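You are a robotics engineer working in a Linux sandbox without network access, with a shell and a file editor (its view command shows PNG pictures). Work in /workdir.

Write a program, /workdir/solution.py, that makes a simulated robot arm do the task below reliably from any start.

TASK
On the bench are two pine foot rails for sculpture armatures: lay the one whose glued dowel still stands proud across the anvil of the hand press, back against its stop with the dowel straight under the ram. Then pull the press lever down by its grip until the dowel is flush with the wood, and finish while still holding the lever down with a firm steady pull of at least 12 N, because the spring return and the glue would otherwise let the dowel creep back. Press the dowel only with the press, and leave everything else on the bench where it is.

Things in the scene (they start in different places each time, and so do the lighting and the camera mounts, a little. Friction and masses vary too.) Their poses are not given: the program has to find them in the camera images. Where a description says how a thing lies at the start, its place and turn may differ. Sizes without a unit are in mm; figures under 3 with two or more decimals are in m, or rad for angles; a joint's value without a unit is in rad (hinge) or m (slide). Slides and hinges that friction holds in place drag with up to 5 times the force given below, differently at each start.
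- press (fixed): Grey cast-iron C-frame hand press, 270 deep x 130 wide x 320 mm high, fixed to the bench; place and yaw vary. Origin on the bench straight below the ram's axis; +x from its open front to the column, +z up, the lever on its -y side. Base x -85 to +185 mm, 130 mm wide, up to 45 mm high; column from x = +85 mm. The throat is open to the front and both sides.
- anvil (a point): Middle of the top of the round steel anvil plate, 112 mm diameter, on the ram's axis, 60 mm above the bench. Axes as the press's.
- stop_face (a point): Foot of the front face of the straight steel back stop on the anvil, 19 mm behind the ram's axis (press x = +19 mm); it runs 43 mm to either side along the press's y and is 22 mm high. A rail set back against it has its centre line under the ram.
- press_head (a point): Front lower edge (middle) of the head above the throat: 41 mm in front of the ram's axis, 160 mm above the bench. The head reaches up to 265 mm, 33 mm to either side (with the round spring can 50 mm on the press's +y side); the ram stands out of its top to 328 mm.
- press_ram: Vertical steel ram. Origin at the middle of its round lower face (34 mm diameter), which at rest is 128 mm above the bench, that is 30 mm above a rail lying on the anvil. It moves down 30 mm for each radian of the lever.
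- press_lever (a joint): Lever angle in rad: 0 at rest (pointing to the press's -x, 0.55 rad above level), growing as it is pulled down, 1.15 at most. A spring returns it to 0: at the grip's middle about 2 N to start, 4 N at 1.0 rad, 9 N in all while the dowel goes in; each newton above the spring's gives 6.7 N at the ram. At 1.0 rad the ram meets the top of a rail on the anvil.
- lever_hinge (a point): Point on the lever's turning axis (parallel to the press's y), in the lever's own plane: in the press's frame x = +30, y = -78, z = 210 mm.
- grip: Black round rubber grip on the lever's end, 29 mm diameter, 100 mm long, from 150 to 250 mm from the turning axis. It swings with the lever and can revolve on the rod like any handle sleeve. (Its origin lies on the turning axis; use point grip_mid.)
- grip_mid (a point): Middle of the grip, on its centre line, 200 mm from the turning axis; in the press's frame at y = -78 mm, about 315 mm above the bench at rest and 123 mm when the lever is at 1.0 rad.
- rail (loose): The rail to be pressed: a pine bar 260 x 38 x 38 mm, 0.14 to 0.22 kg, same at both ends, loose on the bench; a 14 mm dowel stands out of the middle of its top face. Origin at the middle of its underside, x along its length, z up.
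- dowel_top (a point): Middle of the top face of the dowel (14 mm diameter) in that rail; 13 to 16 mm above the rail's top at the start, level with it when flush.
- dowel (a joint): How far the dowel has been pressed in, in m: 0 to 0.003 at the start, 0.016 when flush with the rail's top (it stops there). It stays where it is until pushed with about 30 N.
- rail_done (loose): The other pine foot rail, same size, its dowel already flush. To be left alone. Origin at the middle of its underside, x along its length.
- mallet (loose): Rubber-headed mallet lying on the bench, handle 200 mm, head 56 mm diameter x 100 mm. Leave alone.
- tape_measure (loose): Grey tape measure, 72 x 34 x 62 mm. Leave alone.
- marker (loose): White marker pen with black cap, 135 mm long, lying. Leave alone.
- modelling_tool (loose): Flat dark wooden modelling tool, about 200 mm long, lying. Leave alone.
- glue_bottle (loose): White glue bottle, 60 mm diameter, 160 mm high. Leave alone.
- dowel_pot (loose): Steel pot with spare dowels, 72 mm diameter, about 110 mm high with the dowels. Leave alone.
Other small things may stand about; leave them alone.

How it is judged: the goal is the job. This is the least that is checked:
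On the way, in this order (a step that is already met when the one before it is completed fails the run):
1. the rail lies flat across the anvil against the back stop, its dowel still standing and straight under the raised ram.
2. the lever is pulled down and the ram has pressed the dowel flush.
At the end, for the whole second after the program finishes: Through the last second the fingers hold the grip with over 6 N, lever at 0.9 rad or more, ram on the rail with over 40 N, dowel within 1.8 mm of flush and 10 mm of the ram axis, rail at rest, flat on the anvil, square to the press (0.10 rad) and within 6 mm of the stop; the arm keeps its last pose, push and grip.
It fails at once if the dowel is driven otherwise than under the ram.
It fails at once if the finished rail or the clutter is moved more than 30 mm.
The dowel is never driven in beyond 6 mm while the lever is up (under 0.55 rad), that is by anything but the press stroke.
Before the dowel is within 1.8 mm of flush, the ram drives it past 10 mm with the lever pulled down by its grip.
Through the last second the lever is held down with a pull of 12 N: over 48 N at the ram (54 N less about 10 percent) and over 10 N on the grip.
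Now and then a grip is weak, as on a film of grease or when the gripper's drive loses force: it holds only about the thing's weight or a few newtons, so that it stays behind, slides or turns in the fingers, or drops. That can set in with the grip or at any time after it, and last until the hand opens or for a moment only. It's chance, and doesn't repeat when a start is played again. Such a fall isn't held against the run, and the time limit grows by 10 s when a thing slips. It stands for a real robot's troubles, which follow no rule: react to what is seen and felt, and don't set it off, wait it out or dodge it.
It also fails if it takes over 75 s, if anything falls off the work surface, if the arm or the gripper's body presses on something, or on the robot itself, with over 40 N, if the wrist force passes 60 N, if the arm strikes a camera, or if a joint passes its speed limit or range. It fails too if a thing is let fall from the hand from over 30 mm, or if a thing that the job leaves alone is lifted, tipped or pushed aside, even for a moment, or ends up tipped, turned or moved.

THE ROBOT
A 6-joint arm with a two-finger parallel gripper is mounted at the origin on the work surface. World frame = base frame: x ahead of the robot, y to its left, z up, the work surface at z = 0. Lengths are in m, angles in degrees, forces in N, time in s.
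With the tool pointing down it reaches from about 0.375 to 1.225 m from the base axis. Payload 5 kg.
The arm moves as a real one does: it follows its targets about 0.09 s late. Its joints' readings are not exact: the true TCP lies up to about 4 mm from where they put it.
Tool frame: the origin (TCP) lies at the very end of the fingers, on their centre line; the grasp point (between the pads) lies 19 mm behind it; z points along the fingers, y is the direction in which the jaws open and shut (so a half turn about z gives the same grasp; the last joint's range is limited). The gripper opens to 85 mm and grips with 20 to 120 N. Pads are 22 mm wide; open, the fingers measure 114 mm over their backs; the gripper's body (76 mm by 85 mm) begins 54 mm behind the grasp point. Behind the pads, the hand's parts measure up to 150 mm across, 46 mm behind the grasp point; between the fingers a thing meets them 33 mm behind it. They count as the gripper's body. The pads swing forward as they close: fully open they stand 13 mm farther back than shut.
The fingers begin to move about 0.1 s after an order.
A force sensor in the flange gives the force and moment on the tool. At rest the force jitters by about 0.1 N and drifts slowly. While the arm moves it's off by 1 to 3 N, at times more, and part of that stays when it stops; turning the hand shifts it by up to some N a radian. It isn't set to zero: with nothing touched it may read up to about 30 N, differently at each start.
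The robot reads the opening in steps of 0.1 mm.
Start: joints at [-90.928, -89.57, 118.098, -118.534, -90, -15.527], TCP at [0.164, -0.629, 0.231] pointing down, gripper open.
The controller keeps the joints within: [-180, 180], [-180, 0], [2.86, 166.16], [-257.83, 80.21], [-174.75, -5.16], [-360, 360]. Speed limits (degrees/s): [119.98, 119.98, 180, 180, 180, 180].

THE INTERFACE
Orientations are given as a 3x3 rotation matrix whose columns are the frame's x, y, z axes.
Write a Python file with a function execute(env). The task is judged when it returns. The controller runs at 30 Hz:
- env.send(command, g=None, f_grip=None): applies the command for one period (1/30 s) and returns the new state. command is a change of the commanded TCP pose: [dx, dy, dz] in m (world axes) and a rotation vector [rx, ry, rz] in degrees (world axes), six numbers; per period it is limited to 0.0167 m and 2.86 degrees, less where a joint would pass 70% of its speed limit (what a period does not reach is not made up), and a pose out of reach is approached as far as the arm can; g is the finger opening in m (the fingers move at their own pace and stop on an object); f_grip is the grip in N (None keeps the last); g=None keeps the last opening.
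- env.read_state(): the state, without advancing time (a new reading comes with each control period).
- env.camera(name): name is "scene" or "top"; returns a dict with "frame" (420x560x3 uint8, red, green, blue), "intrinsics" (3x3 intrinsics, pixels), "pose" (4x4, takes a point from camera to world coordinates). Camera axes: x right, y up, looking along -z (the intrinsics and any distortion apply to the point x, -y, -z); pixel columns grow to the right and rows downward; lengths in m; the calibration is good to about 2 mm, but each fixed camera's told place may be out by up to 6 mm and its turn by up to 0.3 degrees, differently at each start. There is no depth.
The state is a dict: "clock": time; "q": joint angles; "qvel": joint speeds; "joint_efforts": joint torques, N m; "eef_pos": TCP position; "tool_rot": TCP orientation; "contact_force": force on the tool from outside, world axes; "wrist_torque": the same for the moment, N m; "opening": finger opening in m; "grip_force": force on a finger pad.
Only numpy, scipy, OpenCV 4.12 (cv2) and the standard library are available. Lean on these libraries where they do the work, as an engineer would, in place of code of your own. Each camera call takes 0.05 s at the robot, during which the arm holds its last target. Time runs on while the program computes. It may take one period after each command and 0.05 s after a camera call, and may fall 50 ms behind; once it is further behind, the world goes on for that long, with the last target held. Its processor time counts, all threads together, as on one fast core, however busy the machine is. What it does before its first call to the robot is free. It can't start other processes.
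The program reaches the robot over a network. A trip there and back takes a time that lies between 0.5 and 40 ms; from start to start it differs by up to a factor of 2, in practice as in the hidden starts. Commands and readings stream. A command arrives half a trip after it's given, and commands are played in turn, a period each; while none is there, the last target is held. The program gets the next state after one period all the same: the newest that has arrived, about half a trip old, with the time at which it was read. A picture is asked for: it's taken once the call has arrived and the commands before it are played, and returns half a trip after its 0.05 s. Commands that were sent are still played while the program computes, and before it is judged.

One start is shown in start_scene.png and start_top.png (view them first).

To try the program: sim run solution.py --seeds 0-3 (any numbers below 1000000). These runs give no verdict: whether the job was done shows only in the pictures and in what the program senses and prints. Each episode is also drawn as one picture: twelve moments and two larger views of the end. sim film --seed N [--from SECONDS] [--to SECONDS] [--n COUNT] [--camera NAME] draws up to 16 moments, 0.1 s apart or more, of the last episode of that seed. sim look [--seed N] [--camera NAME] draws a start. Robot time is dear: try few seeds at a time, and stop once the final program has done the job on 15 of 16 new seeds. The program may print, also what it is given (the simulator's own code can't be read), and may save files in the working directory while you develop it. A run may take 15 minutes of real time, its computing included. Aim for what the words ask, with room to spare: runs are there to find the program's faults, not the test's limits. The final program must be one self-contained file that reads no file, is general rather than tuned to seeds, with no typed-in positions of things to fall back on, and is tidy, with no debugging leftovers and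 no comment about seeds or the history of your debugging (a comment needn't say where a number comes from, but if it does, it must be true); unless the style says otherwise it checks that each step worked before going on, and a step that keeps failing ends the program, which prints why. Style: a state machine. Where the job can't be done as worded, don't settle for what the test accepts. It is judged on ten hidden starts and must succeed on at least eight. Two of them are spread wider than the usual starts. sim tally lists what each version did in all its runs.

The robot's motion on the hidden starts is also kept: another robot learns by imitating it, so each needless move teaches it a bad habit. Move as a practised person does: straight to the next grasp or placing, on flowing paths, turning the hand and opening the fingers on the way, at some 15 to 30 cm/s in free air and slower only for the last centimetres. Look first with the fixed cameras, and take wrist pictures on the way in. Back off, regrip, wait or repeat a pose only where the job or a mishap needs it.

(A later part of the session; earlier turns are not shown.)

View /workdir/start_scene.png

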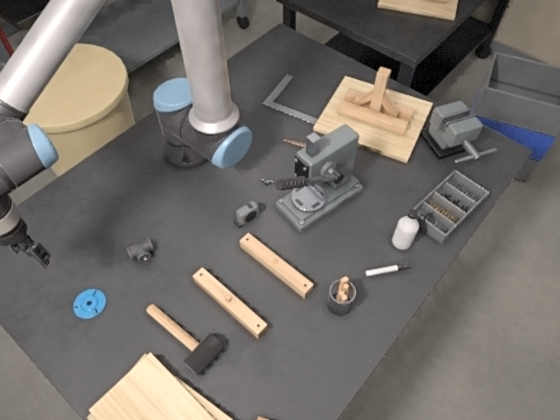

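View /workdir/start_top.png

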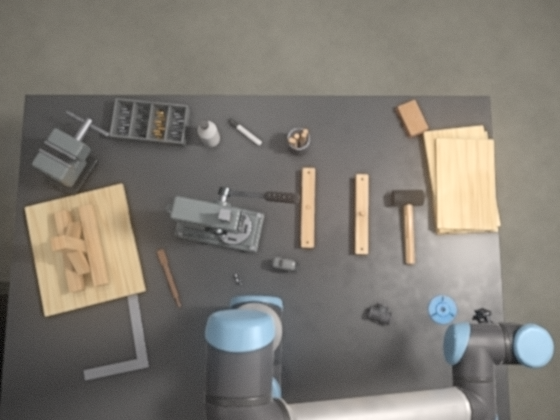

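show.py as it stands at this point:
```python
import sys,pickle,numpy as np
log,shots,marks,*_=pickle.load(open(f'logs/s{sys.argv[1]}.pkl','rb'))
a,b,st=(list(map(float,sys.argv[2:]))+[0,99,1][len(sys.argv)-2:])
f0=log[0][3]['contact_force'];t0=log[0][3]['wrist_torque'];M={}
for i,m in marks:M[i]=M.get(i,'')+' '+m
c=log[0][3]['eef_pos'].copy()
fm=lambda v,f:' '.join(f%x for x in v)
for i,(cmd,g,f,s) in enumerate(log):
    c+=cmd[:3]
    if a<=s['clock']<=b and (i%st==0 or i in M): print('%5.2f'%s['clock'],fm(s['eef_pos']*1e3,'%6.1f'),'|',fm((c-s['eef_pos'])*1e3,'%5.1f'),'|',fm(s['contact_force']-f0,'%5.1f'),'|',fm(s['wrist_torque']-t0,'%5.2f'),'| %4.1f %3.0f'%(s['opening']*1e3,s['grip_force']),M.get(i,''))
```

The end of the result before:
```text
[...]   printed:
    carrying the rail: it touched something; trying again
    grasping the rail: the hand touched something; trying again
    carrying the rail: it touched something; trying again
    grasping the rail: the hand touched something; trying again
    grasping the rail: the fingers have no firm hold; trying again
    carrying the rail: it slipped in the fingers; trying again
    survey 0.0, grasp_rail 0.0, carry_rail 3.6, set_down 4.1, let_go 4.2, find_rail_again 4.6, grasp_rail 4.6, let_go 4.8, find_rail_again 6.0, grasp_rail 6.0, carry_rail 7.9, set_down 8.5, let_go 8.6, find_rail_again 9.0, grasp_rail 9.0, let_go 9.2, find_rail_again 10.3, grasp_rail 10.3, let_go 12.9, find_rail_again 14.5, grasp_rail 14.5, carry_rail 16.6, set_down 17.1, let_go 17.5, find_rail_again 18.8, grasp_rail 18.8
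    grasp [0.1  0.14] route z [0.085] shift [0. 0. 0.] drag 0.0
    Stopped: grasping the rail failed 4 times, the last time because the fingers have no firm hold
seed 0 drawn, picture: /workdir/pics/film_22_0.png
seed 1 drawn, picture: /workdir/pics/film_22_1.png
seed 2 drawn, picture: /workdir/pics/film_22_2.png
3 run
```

```bash
cd /workdir; python3 show.py 0 3.2 5.2; echo; python3 show.py 1 3.0 4.0; echo; python3 show.py 2 11.8 13 2; echo;  python3 show.py 2 16.3 17.6;echo;  python3 show.py 2 20.5 23 2
```

View /workdir/pics/film_22_2.png

```text
 3.21  409.7 -244.4   22.4 |   0.6   0.0  -3.8 |  -7.7  -4.4  -1.2 | -0.29  0.53 -0.02 | 58.0   0 
 3.24  409.9 -244.4   21.0 |   0.5  -0.1  -3.0 |  -7.4  -4.2  -0.9 | -0.28  0.53 -0.02 | 58.0   0 
 3.27  410.1 -244.4   19.8 |   0.4  -0.1  -2.3 |  -7.4  -3.9  -0.9 | -0.27  0.53 -0.03 | 58.0   0 
 3.31  410.2 -244.3   18.8 |   0.3  -0.1  -1.6 |  -7.3  -4.3  -1.4 | -0.29  0.54 -0.01 | 58.0   0 
 3.34  410.3 -244.3   18.2 |   0.2  -0.1  -1.1 |  -7.6  -4.2  -1.2 | -0.29  0.54 -0.02 | 58.0   0 
 3.38  410.4 -244.4   17.6 |   0.1  -0.0  -0.6 |  -7.8  -4.4  -1.2 | -0.29  0.54 -0.02 | 58.0   0 
 3.41  410.4 -244.3   17.3 |   0.1  -0.1  -0.3 |  -7.9  -4.3  -1.0 | -0.28  0.53 -0.02 | 58.0   0 
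 3.44  410.5 -244.3   17.2 |   0.1  -0.1  -0.1 |  -7.7  -4.1  -1.0 | -0.29  0.52 -0.04 | 58.0   0 
 3.48  410.5 -244.4   17.0 |   0.0  -0.1  -0.0 |  -7.7  -4.0  -0.8 | -0.28  0.55 -0.01 | 58.0   0 
 3.51  410.5 -244.3   17.0 |   0.0  -0.1   0.0 |  -7.7  -3.9  -1.0 | -0.29  0.54 -0.02 | 58.0   0 
 3.54  410.5 -244.4   17.0 |  -0.0  -0.0  -0.0 |  -7.8  -4.0  -0.8 | -0.27  0.54 -0.01 | 58.0   0 
 3.58  410.5 -244.3   17.0 |   0.0  -0.1   0.0 |  -7.8  -4.0  -1.0 | -0.29  0.53 -0.01 | 56.6   0 
 3.61  410.5 -244.4   17.0 |   0.0   0.0   0.0 |  -7.9  -3.9  -1.0 | -0.28  0.55 -0.01 | 52.1   0 
 3.64  410.5 -244.4   17.0 |   0.0  -0.0   0.0 |  -8.8  -6.5   0.1 | -0.83  0.68 -0.08 | 47.3   1 
 3.67  410.5 -244.4   17.0 |  -0.0   0.0  -0.0 |  -8.0  -4.0  -0.9 | -0.33  0.55 -0.02 | 42.3   0 
 3.71  410.5 -244.4   17.1 |  -0.0   0.0  -0.0 | -14.3  -0.6  30.3 |  0.20  0.64 -0.20 | 37.5  28 
 3.74  410.9 -245.0   17.5 |  -0.4   0.6  -0.5 |  -8.7  -3.0   6.9 |  0.20  0.47  0.02 | 36.3  90 
 3.77  410.9 -244.9   17.5 |  -0.4   0.5  -0.4 |  -7.4  -4.8   6.5 | -0.41  0.19 -0.05 | 36.3  90  carry_rail
 3.81  410.9 -245.0   17.5 |  -0.4   0.6  -0.3 |  -7.6  -4.8   6.2 | -0.38  0.21 -0.05 | 36.3  90 
 3.84  410.9 -244.9   17.5 |  -0.4   0.5  -0.1 |  -6.8  -5.3   4.8 | -0.53  0.08 -0.07 | 36.3  90 
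 3.88  410.9 -244.9   17.5 |  -0.4   0.5   0.5 |  -6.6  -4.9   2.4 | -0.44  0.17 -0.10 | 36.3  90 
 3.91  410.8 -244.7   17.5 |  -0.3   0.3   1.5 |  -7.2  -4.1  -2.7 | -0.37  0.55 -0.05 | 36.2  90 
 3.94  410.6 -244.5   17.7 |  -0.1   0.1   2.9 |  -7.8  -3.7  -3.4 | -0.32  0.63 -0.04 | 36.2  90 
 3.98  410.5 -244.3   18.3 |   0.1  -0.1   4.6 |  -7.6  -4.1  -3.6 | -0.31  0.75 -0.03 | 36.2  90 
 4.01  410.4 -244.3   19.4 |   0.1  -0.1   6.6 |  -7.6  -3.5  -4.5 | -0.29  0.95 -0.02 | 36.2  90 
 4.04  410.3 -244.1   21.0 |   0.3  -0.1  -2.6 |  -7.5  -3.8  -4.1 | -0.29  0.88 -0.01 | 36.2  90 
 4.08  410.4 -244.2   22.3 |   0.1  -0.0  -3.9 |  -7.4  -3.8   2.2 | -0.23  0.65  0.00 | 36.2  90 
 4.11  410.7 -244.6   21.5 |  -0.2   0.3  -3.1 |  -6.9  -4.7  -2.7 | -0.40  0.80 -0.04 | 36.2  90 
 4.14  410.6 -244.4   20.1 |  -0.1   0.1  -1.7 |  -7.5  -4.6  -4.3 | -0.29  0.87 -0.02 | 36.2  90 
 4.17  410.5 -244.3   19.2 |   0.0  -0.0  -0.8 |  -7.6  -4.0  -3.9 | -0.28  0.90 -0.01 | 36.2  90 
 4.21  410.4 -244.1   18.6 |   0.1  -0.1  -0.2 |  -7.4  -4.0  -3.4 | -0.31  0.80 -0.03 | 36.2  90 
 4.24  410.4 -244.1   18.4 |   0.1  -0.2  -0.0 |  -7.5  -4.0  -2.6 | -0.31  0.74 -0.03 | 36.2  90 
 4.28  410.4 -244.1   18.3 |   0.1  -0.2   0.1 |  -7.2  -4.0  -2.6 | -0.30  0.73 -0.01 | 36.2  90 
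 4.31  410.4 -244.1   18.3 |   0.1  -0.2   0.1 |  -7.3  -4.0  -3.0 | -0.29  0.73  0.00 | 36.2  90 
 4.34  410.4 -244.1   18.3 |   0.1  -0.2  -1.5 |  -7.4  -4.0  -2.8 | -0.28  0.73 -0.01 | 36.2  90  set_down
 4.38  410.4 -244.2   18.1 |   0.1  -0.1  -2.4 |  -7.5  -3.8  -1.7 | -0.28  0.69  0.00 | 36.2  90 
 4.41  410.5 -244.2   17.6 |   0.0  -0.1  -1.8 |  -7.8  -3.6  -1.7 | -0.30  0.61  0.00 | 36.2  90  let_go
 4.44  410.9 -244.8   17.2 |  -0.4   0.5  -1.5 | -14.1  -0.5  39.9 |  1.11  0.83  0.34 | 36.2  95 
 4.47  411.4 -245.4   17.2 |  -0.8   1.1  -1.5 | -13.7  -0.4  40.1 |  1.21  0.82  0.32 | 36.2  95 
 4.51  411.5 -245.6   17.1 |  -1.0   1.3  -1.4 |  -6.2  -5.7   3.9 | -0.52  0.11 -0.15 | 37.7  23 
 4.54  411.1 -245.0   16.5 |  -0.5   0.7  -0.8 |  -7.6  -3.4  -1.4 | -0.25  0.57 -0.01 | 42.2   0 
 4.58  410.7 -244.5   16.0 |  -0.2   0.3  -0.3 |  -7.6  -3.7  -1.4 | -0.24  0.57 -0.01 | 47.0   0 
 4.61  410.6 -244.4   15.9 |  -0.1   0.1  -0.1 |  -7.7  -3.8  -1.0 | -0.26  0.55 -0.02 | 52.0   0 
 4.64  410.5 -244.3   15.8 |  -0.0   0.0   0.1 |  -7.5  -4.2  -0.8 | -0.29  0.54 -0.02 | 56.7   0 
 4.67  410.5 -244.3   15.8 |  -0.1  -0.0   0.4 |  -7.6  -4.0  -1.2 | -0.28  0.54 -0.01 | 57.8   0 
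 4.71  410.5 -244.3   15.8 |  -0.2   0.0   1.0 |  -7.6  -4.1  -1.0 | -0.28  0.53 -0.03 | 58.0   0 
 4.74  410.4 -244.3   16.0 |  -0.2  -0.0   2.0 |  -7.6  -4.2  -1.2 | -0.28  0.52 -0.02 | 58.0   0 
 4.78  410.4 -244.3   16.4 |   0.2  -0.1  -1.4 |  -7.7  -4.5  -1.4 | -0.30  0.52 -0.01 | 58.0   0 
 4.94  410.6 -244.4   15.2 |   0.0  -0.0  -0.2 |  -7.4  -3.9  -1.1 | -0.29  0.54 -0.01 | 58.0   0  find_rail_again grasp_rail
 4.97  410.6 -244.4   15.0 |   0.1  -0.1  -0.9 |  -7.6  -4.1  -1.4 | -0.29  0.53 -0.02 | 58.0   0 
 5.01  410.6 -244.4   14.9 |   0.1  -0.1  -0.7 |  -7.6  -4.0  -0.8 | -0.28  0.53 -0.02 | 58.0   0  let_go
 5.04  410.7 -244.4   14.7 |   0.0  -0.1  -0.5 |  -7.6  -4.4  -1.2 | -0.29  0.52 -0.01 | 58.0   0 
 5.08  410.7 -244.4   14.4 |   0.0  -0.1  -0.1 |  -7.4  -4.3  -1.3 | -0.30  0.53 -0.02 | 58.0   0 
 5.11  410.7 -244.4   14.3 |  -0.0  -0.1   0.3 |  -7.7  -4.2  -1.0 | -0.29  0.52 -0.02 | 58.0   0 
 5.14  410.7 -244.5   14.3 |  -0.1  -0.0   1.0 |  -7.6  -4.2  -1.4 | -0.29  0.52 -0.01 | 58.0   0 
 5.17  410.6 -244.5   14.4 |  -0.2  -0.1   2.0 |  -7.8  -4.4  -1.3 | -0.29  0.54 -0.02 | 58.0   0 

 3.01  384.0 -376.1   17.4 |   0.1  -0.1  -0.3 |   1.1   4.8   0.7 |  0.10  0.31 -0.04 | 58.0   0 
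 3.04  384.1 -376.1   17.1 |   0.1  -0.1  -0.1 |   1.4   4.6   0.6 |  0.08  0.31 -0.04 | 58.0   0 
 3.08  384.1 -376.1   17.0 |   0.1  -0.1  -0.0 |   1.3   4.7   0.9 |  0.09  0.31 -0.04 | 58.0   0 
 3.11  384.1 -376.1   17.0 |   0.0  -0.1   0.0 |   1.4   4.8   0.8 |  0.08  0.31 -0.04 | 58.0   0 
 3.14  384.1 -376.1   17.0 |   0.0  -0.0   0.0 |   1.4   4.8   0.9 |  0.09  0.30 -0.04 | 58.0   0 
 3.17  384.1 -376.1   17.0 |   0.0  -0.0   0.0 |   1.5   4.8   0.8 |  0.08  0.30 -0.05 | 55.5   0 
 3.21  384.1 -376.1   17.0 |   0.0  -0.0   0.0 |   1.6   4.4   0.9 | -0.07  0.35 -0.05 | 50.9   0 
 3.24  384.1 -376.1   17.0 |   0.0   0.0   0.0 |   1.2   4.5   1.2 | -0.01  0.33 -0.06 | 46.0   0 
 3.27  384.1 -376.2   17.0 |   0.1   0.0   0.0 |   1.4   4.5   1.0 |  0.01  0.34 -0.05 | 41.1   0 
 3.31  384.2 -376.3   17.1 |  -0.0   0.1  -0.1 |  -0.3   6.3  26.9 |  0.31 -0.19  0.22 | 36.7  69 
 3.34  384.4 -376.7   17.5 |  -0.2   0.6  -0.5 |   0.9   4.7   6.0 |  0.00  0.28 -0.05 | 36.3  89  carry_rail
 3.38  384.4 -376.7   17.5 |  -0.2   0.6  -0.3 |   1.6   4.0   7.8 | -0.24 -0.05 -0.07 | 36.3  89 
 3.41  384.4 -376.7   17.5 |  -0.2   0.6  -0.1 |   2.3   3.8   6.5 | -0.25 -0.09 -0.10 | 36.3  89 
 3.44  384.4 -376.7   17.5 |  -0.2   0.6   0.4 |   1.8   4.2   4.2 | -0.15  0.08 -0.08 | 36.3  89 
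 3.48  384.3 -376.4   17.6 |  -0.1   0.3   1.4 |   1.7   4.7  -0.5 |  0.06  0.36 -0.06 | 36.3  89 
 3.51  384.2 -376.2   17.9 |   0.0   0.0   2.8 |   1.2   5.1  -1.2 |  0.11  0.40 -0.04 | 36.3  89 
 3.54  384.1 -376.0   18.5 |   0.1  -0.1   4.4 |   1.3   4.9  -2.3 |  0.16  0.52 -0.03 | 36.3  89 
 3.58  384.0 -376.0   19.7 |   0.2  -0.2   6.2 |   1.6   4.8  -2.6 |  0.20  0.63 -0.04 | 36.3  89 
 3.61  383.9 -375.8   21.5 |   0.2  -0.3   8.2 |   1.6   4.9  -3.0 |  0.18  0.59 -0.03 | 36.3  89 
 3.64  383.9 -375.8   24.0 |   0.2  -0.3  10.0 |   2.0   4.6  -3.4 |  0.18  0.60 -0.03 | 36.3  89 
 3.67  383.9 -375.8   27.1 |   0.2  -0.0  -4.0 |   0.1   5.4  -2.2 |  0.32  0.75 -0.01 | 36.3  89 
 3.71  384.2 -376.2   28.7 |  -0.2   0.4  -5.6 |   2.5   4.2   5.8 | -0.02  0.13 -0.05 | 36.3  89 
 3.74  384.4 -376.5   27.1 |  -0.3   0.6  -4.1 |   2.2   4.4  -1.4 |  0.10  0.56 -0.05 | 36.3  89 
 3.77  384.2 -376.1   25.2 |  -0.1   0.3  -2.2 |   1.5   5.3  -2.5 |  0.21  0.60 -0.04 | 36.3  89 
 3.81  384.0 -375.8   23.9 |   0.1  -0.0  -0.9 |   1.1   5.1  -2.3 |  0.24  0.64 -0.02 | 36.3  89 
 3.84  383.9 -375.6   23.3 |   0.1  -0.3  -0.2 |   1.3   5.0  -1.8 |  0.20  0.59 -0.05 | 36.3  89 
 3.88  383.8 -375.6   23.0 |   0.2  -0.3   0.1 |   1.4   5.2  -1.5 |  0.18  0.57 -0.04 | 36.3  89 
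 3.91  383.9 -375.6   22.9 |   0.2  -0.2   0.1 |   1.2   4.8  -0.9 |  0.18  0.57 -0.03 | 36.3  89 
 3.94  383.9 -375.6   22.9 |   0.2  -0.2   0.2 |   1.5   4.8  -1.1 |  0.18  0.56 -0.04 | 36.3  89 
 3.98  383.9 -375.6   22.8 |   0.2  -0.2  -1.5 |   1.2   4.9  -1.0 |  0.18  0.57 -0.04 | 36.3  89  set_down

11.86  407.2 -292.8   47.9 |  -0.4   0.1  -4.1 |   0.3   1.1  -0.2 |  0.01 -0.09 -0.03 | 58.0   0 
11.93  406.9 -292.6   45.1 |  -0.2   0.0  -2.6 |   0.2   1.2   0.1 |  0.01 -0.09 -0.02 | 58.0   0 
11.99  406.7 -292.6   43.3 |  -0.1  -0.0  -1.2 |   0.1   1.3   0.2 |  0.00 -0.09 -0.05 | 58.0   0 
12.06  406.6 -292.5   42.3 |   0.0  -0.1  -0.4 |   0.4   1.1  -0.4 |  0.01 -0.09 -0.04 | 58.0   0 
12.12  406.6 -292.6   42.0 |  -0.0  -0.0  -0.1 |   0.5   1.2  -0.2 |  0.02 -0.09 -0.04 | 58.0   0 
12.19  406.6 -292.6   42.0 |  -0.0  -0.0  -0.0 |   0.3   1.4  -0.1 |  0.02 -0.10 -0.04 | 58.0   0 
12.26  406.6 -292.6   42.0 |  -0.0   0.0  -0.0 |   0.4   1.0  -0.1 |  0.01 -0.09 -0.02 | 52.1   0 
12.32  406.7 -292.6   42.0 |  -0.0   0.0  -0.0 |   0.4   1.2  -0.3 |  0.01 -0.10 -0.03 | 42.3   0 
12.39  406.6 -292.6   42.0 |  -0.0   0.0  -0.0 |   0.4   1.1  -0.2 |  0.01 -0.10 -0.02 | 32.3   0 
12.46  406.6 -292.6   41.9 |  -0.0  -0.0   0.0 |   0.8   1.2  -0.3 |  0.02 -0.10 -0.04 | 22.2   0 
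12.53  406.7 -292.6   42.0 |  -0.0   0.0  -0.1 |   0.5   1.1  -0.1 |  0.00 -0.11 -0.02 | 12.2   0 
12.59  406.6 -292.6   42.0 |  -0.0   0.0  -0.0 |   0.3   1.1  -0.1 |  0.01 -0.10 -0.03 |  2.2   0 
12.66  406.6 -292.6   42.0 |  -0.0   0.0  -0.0 |   0.4   1.2  -0.1 |  0.00 -0.09 -0.03 |  0.0   0 
12.72  406.6 -292.6   42.0 |  -0.0   0.0  -0.0 |   0.6   1.2  -0.1 |  0.02 -0.10 -0.03 |  0.0   0 
12.79  406.7 -292.6   42.0 |  -0.0  -0.0  -0.0 |   0.3   1.1  -0.2 |  0.03 -0.10 -0.04 |  0.0   0 
12.86  406.6 -292.6   42.0 |  -0.0   0.0  -0.0 |   0.5   1.1  -0.2 |  0.03 -0.11 -0.04 |  0.0   0 
12.93  406.7 -292.6   42.0 |  -0.1   0.0  -0.0 |   0.4   1.2  -0.0 |  0.03 -0.10 -0.04 |  0.0   0  let_go
12.99  406.7 -292.6   42.0 |  -0.1   0.0  -0.0 |   0.5   1.1  -0.0 |  0.01 -0.10 -0.04 |  0.0   0 

16.32  401.2 -287.1   19.3 |   0.0  -0.1  -0.1 |   0.5   1.3   0.3 |  0.25  0.39 -0.02 | 58.0   0 
16.36  401.2 -287.1   19.3 |  -0.0   0.0  -0.0 |   0.2   1.4   0.2 |  0.24  0.40 -0.03 | 58.0   0 
16.39  401.2 -287.1   19.3 |  -0.0  -0.0  -0.0 |   0.2   1.1   0.3 |  0.26  0.39 -0.04 | 58.0   0 
16.43  401.2 -287.1   19.3 |  -0.0  -0.0   0.0 |   0.5   1.4   0.2 |  0.25  0.40 -0.04 | 56.6   0 
16.46  401.2 -287.1   19.3 |  -0.0  -0.0   0.0 |   0.1   1.4  -0.1 |  0.24  0.38 -0.03 | 52.1   0 
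16.49  401.2 -287.1   19.3 |  -0.0   0.0  -0.0 |  -0.2   0.8   0.3 |  0.14  0.49 -0.07 | 47.3   0 
16.52  401.2 -287.2   19.3 |  -0.0   0.0  -0.0 |  -0.1   0.9   0.5 |  0.12  0.48 -0.06 | 42.3   0 
16.56  401.2 -287.2   19.3 |  -0.0   0.0  -0.1 |  -6.2   4.7  29.1 |  0.13  0.46 -0.35 | 37.5  29 
16.59  401.6 -287.7   19.8 |  -0.4   0.6  -0.5 |  -1.3   3.3   9.9 |  0.64  0.28  0.05 | 36.1  90 
16.62  401.6 -287.7   19.8 |  -0.4   0.5  -0.5 |  -0.3   1.5   8.7 |  0.04  0.06 -0.02 | 36.1  89  carry_rail
16.66  401.6 -287.7   19.8 |  -0.4   0.5  -0.4 |   0.0   1.5   8.5 |  0.03  0.06 -0.03 | 36.1  89 
16.69  401.6 -287.7   19.8 |  -0.4   0.5  -0.1 |   0.6   0.4   6.7 | -0.12 -0.05 -0.04 | 36.1  89 
16.73  401.5 -287.7   19.8 |  -0.4   0.5   0.4 |   0.7   0.4   3.8 | -0.08 -0.01 -0.08 | 36.1  89 
16.76  401.4 -287.5   19.8 |  -0.2   0.3   1.4 |   0.5   1.9  -0.0 |  0.42  0.18  0.15 | 36.1  89 
16.79  401.3 -287.3   20.0 |  -0.1   0.1   2.8 |  -0.2   1.2  -1.8 |  0.25  0.46 -0.05 | 36.1  89 
16.82  401.1 -287.1   20.6 |   0.1  -0.1   4.6 |  -0.5   1.3  -1.7 |  0.30  0.45 -0.04 | 37.4  31 
16.86  401.1 -287.0   21.7 |   0.1  -0.1   3.5 |  -0.2   1.0  -1.8 |  0.27  0.45 -0.06 | 37.7  15 
16.89  401.1 -287.0   23.1 |   0.1  -0.2   2.1 |  -0.3   1.0   0.2 |  0.26  0.42 -0.03 | 37.7  12 
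16.93  401.2 -287.1   24.2 |  -0.0  -0.0   1.0 |  -0.1   1.3   0.3 |  0.27  0.39 -0.02 | 37.7  11 
16.96  401.3 -287.2   24.8 |  -0.1   0.1   0.4 |   0.2   1.5  -0.4 |  0.26  0.40 -0.02 | 37.7  11 
16.99  401.3 -287.2   25.1 |  -0.1   0.1   0.1 |   0.4   1.3  -0.8 |  0.26  0.39 -0.02 | 37.7  11 
17.02  401.3 -287.2   25.2 |  -0.0   0.0   0.0 |   0.4   1.3  -1.1 |  0.25  0.38 -0.02 | 37.7  10 
17.06  401.3 -287.2   25.2 |  -0.1   0.0  -0.0 |   0.6   1.1  -1.0 |  0.24  0.36 -0.02 | 37.7  10 
17.09  401.3 -287.2   25.2 |  -0.0   0.1  -0.1 |   0.4   1.1  -0.7 |  0.20  0.33 -0.02 | 37.7  11 
17.12  401.3 -287.2   25.2 |  -0.1   0.0  -1.7 |   0.5   1.2  -0.9 |  0.21  0.31 -0.02 | 37.7  11  set_down
17.16  401.3 -287.2   25.1 |  -0.1   0.0  -3.0 |  -0.1   2.0   1.7 |  0.38  0.31  0.01 | 37.7  11 
17.19  401.3 -287.2   24.4 |  -0.1   0.1  -3.5 |   0.0   1.7   1.5 |  0.35  0.29  0.01 | 37.7  11 
17.23  401.3 -287.2   23.4 |  -0.1   0.1  -3.5 |   0.3   2.3   1.1 |  0.35  0.30  0.02 | 37.7  11 
17.26  401.3 -287.3   22.2 |  -0.1   0.1  -3.3 |   0.3   2.0   1.2 |  0.33  0.32  0.02 | 37.7  12 
17.29  401.3 -287.2   21.1 |  -0.1   0.1  -3.2 |   0.2   1.9   1.2 |  0.29  0.33  0.01 | 37.7  12 
17.32  401.3 -287.2   20.0 |  -0.1   0.1  -3.1 |   0.1   2.1   1.5 |  0.27  0.35 -0.01 | 37.7  13 
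17.36  401.3 -287.2   19.0 |  -0.1   0.1  -3.1 |  -0.1   2.1   1.5 |  0.25  0.35  0.00 | 37.7  12 
17.39  401.3 -287.2   18.0 |  -0.1   0.1  -3.1 |   0.0   1.8   1.3 |  0.22  0.36 -0.01 | 37.8  11 
17.43  401.3 -287.2   17.0 |  -0.1   0.1  -3.1 |  -0.0   1.7   0.9 |  0.23  0.37 -0.02 | 37.8  11 
17.46  401.3 -287.2   15.9 |  -0.1   0.0  -3.1 |   0.1   1.5   0.6 |  0.21  0.37 -0.01 | 37.8  11 
17.49  401.3 -287.2   15.0 |  -0.1   0.1  -3.1 |   0.2   1.2   1.0 |  0.20  0.38  0.01 | 37.8  11 
17.52  401.3 -287.2   14.0 |  -0.1   0.1  -2.1 |  -0.1   1.7   1.1 |  0.19  0.38 -0.01 | 37.8  11  let_go
17.56  401.3 -287.2   13.1 |  -0.1   0.1  -1.2 |   0.2   1.3   1.1 |  0.13  0.41 -0.01 | 37.8  11 
17.59  401.3 -287.2   12.5 |  -0.0   0.0  -0.6 |   0.4   1.1   0.9 |  0.12  0.42 -0.02 | 37.8  11 

20.52  420.7 -290.5   60.4 |  -0.5   0.3  -2.9 |  -0.2   1.1  -0.9 | -0.08 -0.31 -0.04 | 58.0   0 
20.58  420.3 -290.3   58.3 |  -0.3   0.0  -1.5 |   0.3   1.3  -0.9 | -0.07 -0.29 -0.03 | 58.0   0 
20.65  420.1 -290.2   57.2 |  -0.1  -0.0  -0.6 |   0.2   1.5  -0.4 | -0.08 -0.30 -0.02 | 58.0   0 
20.72  420.0 -290.2   56.7 |  -0.0  -0.0  -0.1 |   0.5   1.4  -0.3 | -0.08 -0.31 -0.04 | 58.0   0 
20.78  420.0 -290.2   56.6 |   0.0  -0.0  -0.0 |   0.3   1.2  -0.4 | -0.09 -0.30 -0.04 | 58.0   0 
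20.85  420.0 -290.2   56.6 |  -0.0  -0.0  -0.0 |   0.3   1.2  -0.2 | -0.09 -0.30 -0.03 | 56.6   0 
20.92  420.1 -290.2   56.6 |  -0.0  -0.0  -0.0 |   0.4   1.2  -0.3 | -0.10 -0.30 -0.02 | 47.3   0 
20.98  420.1 -290.2   56.6 |  -0.0   0.0  -0.0 |   0.3   1.0  -0.3 | -0.10 -0.29 -0.03 | 37.3   0 
21.05  420.0 -290.2   56.6 |  -0.0  -0.0   0.0 |   0.3   1.4  -0.1 | -0.08 -0.30 -0.03 | 27.3   0 
21.12  420.1 -290.2   56.6 |  -0.0   0.0  -0.0 |   0.2   1.2  -0.2 | -0.08 -0.31 -0.02 | 17.2   0 
21.18  420.1 -290.2   56.6 |  -0.0  -0.0  -0.0 |   0.2   1.3  -0.1 | -0.09 -0.30 -0.04 |  7.2   0 
21.25  420.1 -290.2   56.6 |  -0.0  -0.0  -0.0 |   0.4   1.1  -0.2 | -0.08 -0.29 -0.04 |  0.2   0 
21.32  420.1 -290.2   56.6 |  -0.0  -0.0  -0.0 |   0.3   1.1  -0.0 | -0.09 -0.30 -0.04 |  0.0   0 
21.38  420.1 -290.2   56.6 |  -0.0  -0.0  -0.0 |   0.4   1.3  -0.2 | -0.09 -0.30 -0.03 |  0.0   0 
21.45  420.1 -290.2   56.6 |  -0.0  -0.0  -0.0 |   0.2   1.0  -0.1 | -0.08 -0.30 -0.02 |  0.0   0 
21.52  420.1 -290.2   56.7 |  -0.0   0.1  -0.1 |   0.2   1.1  -0.2 | -0.08 -0.29 -0.03 |  0.0   0
```

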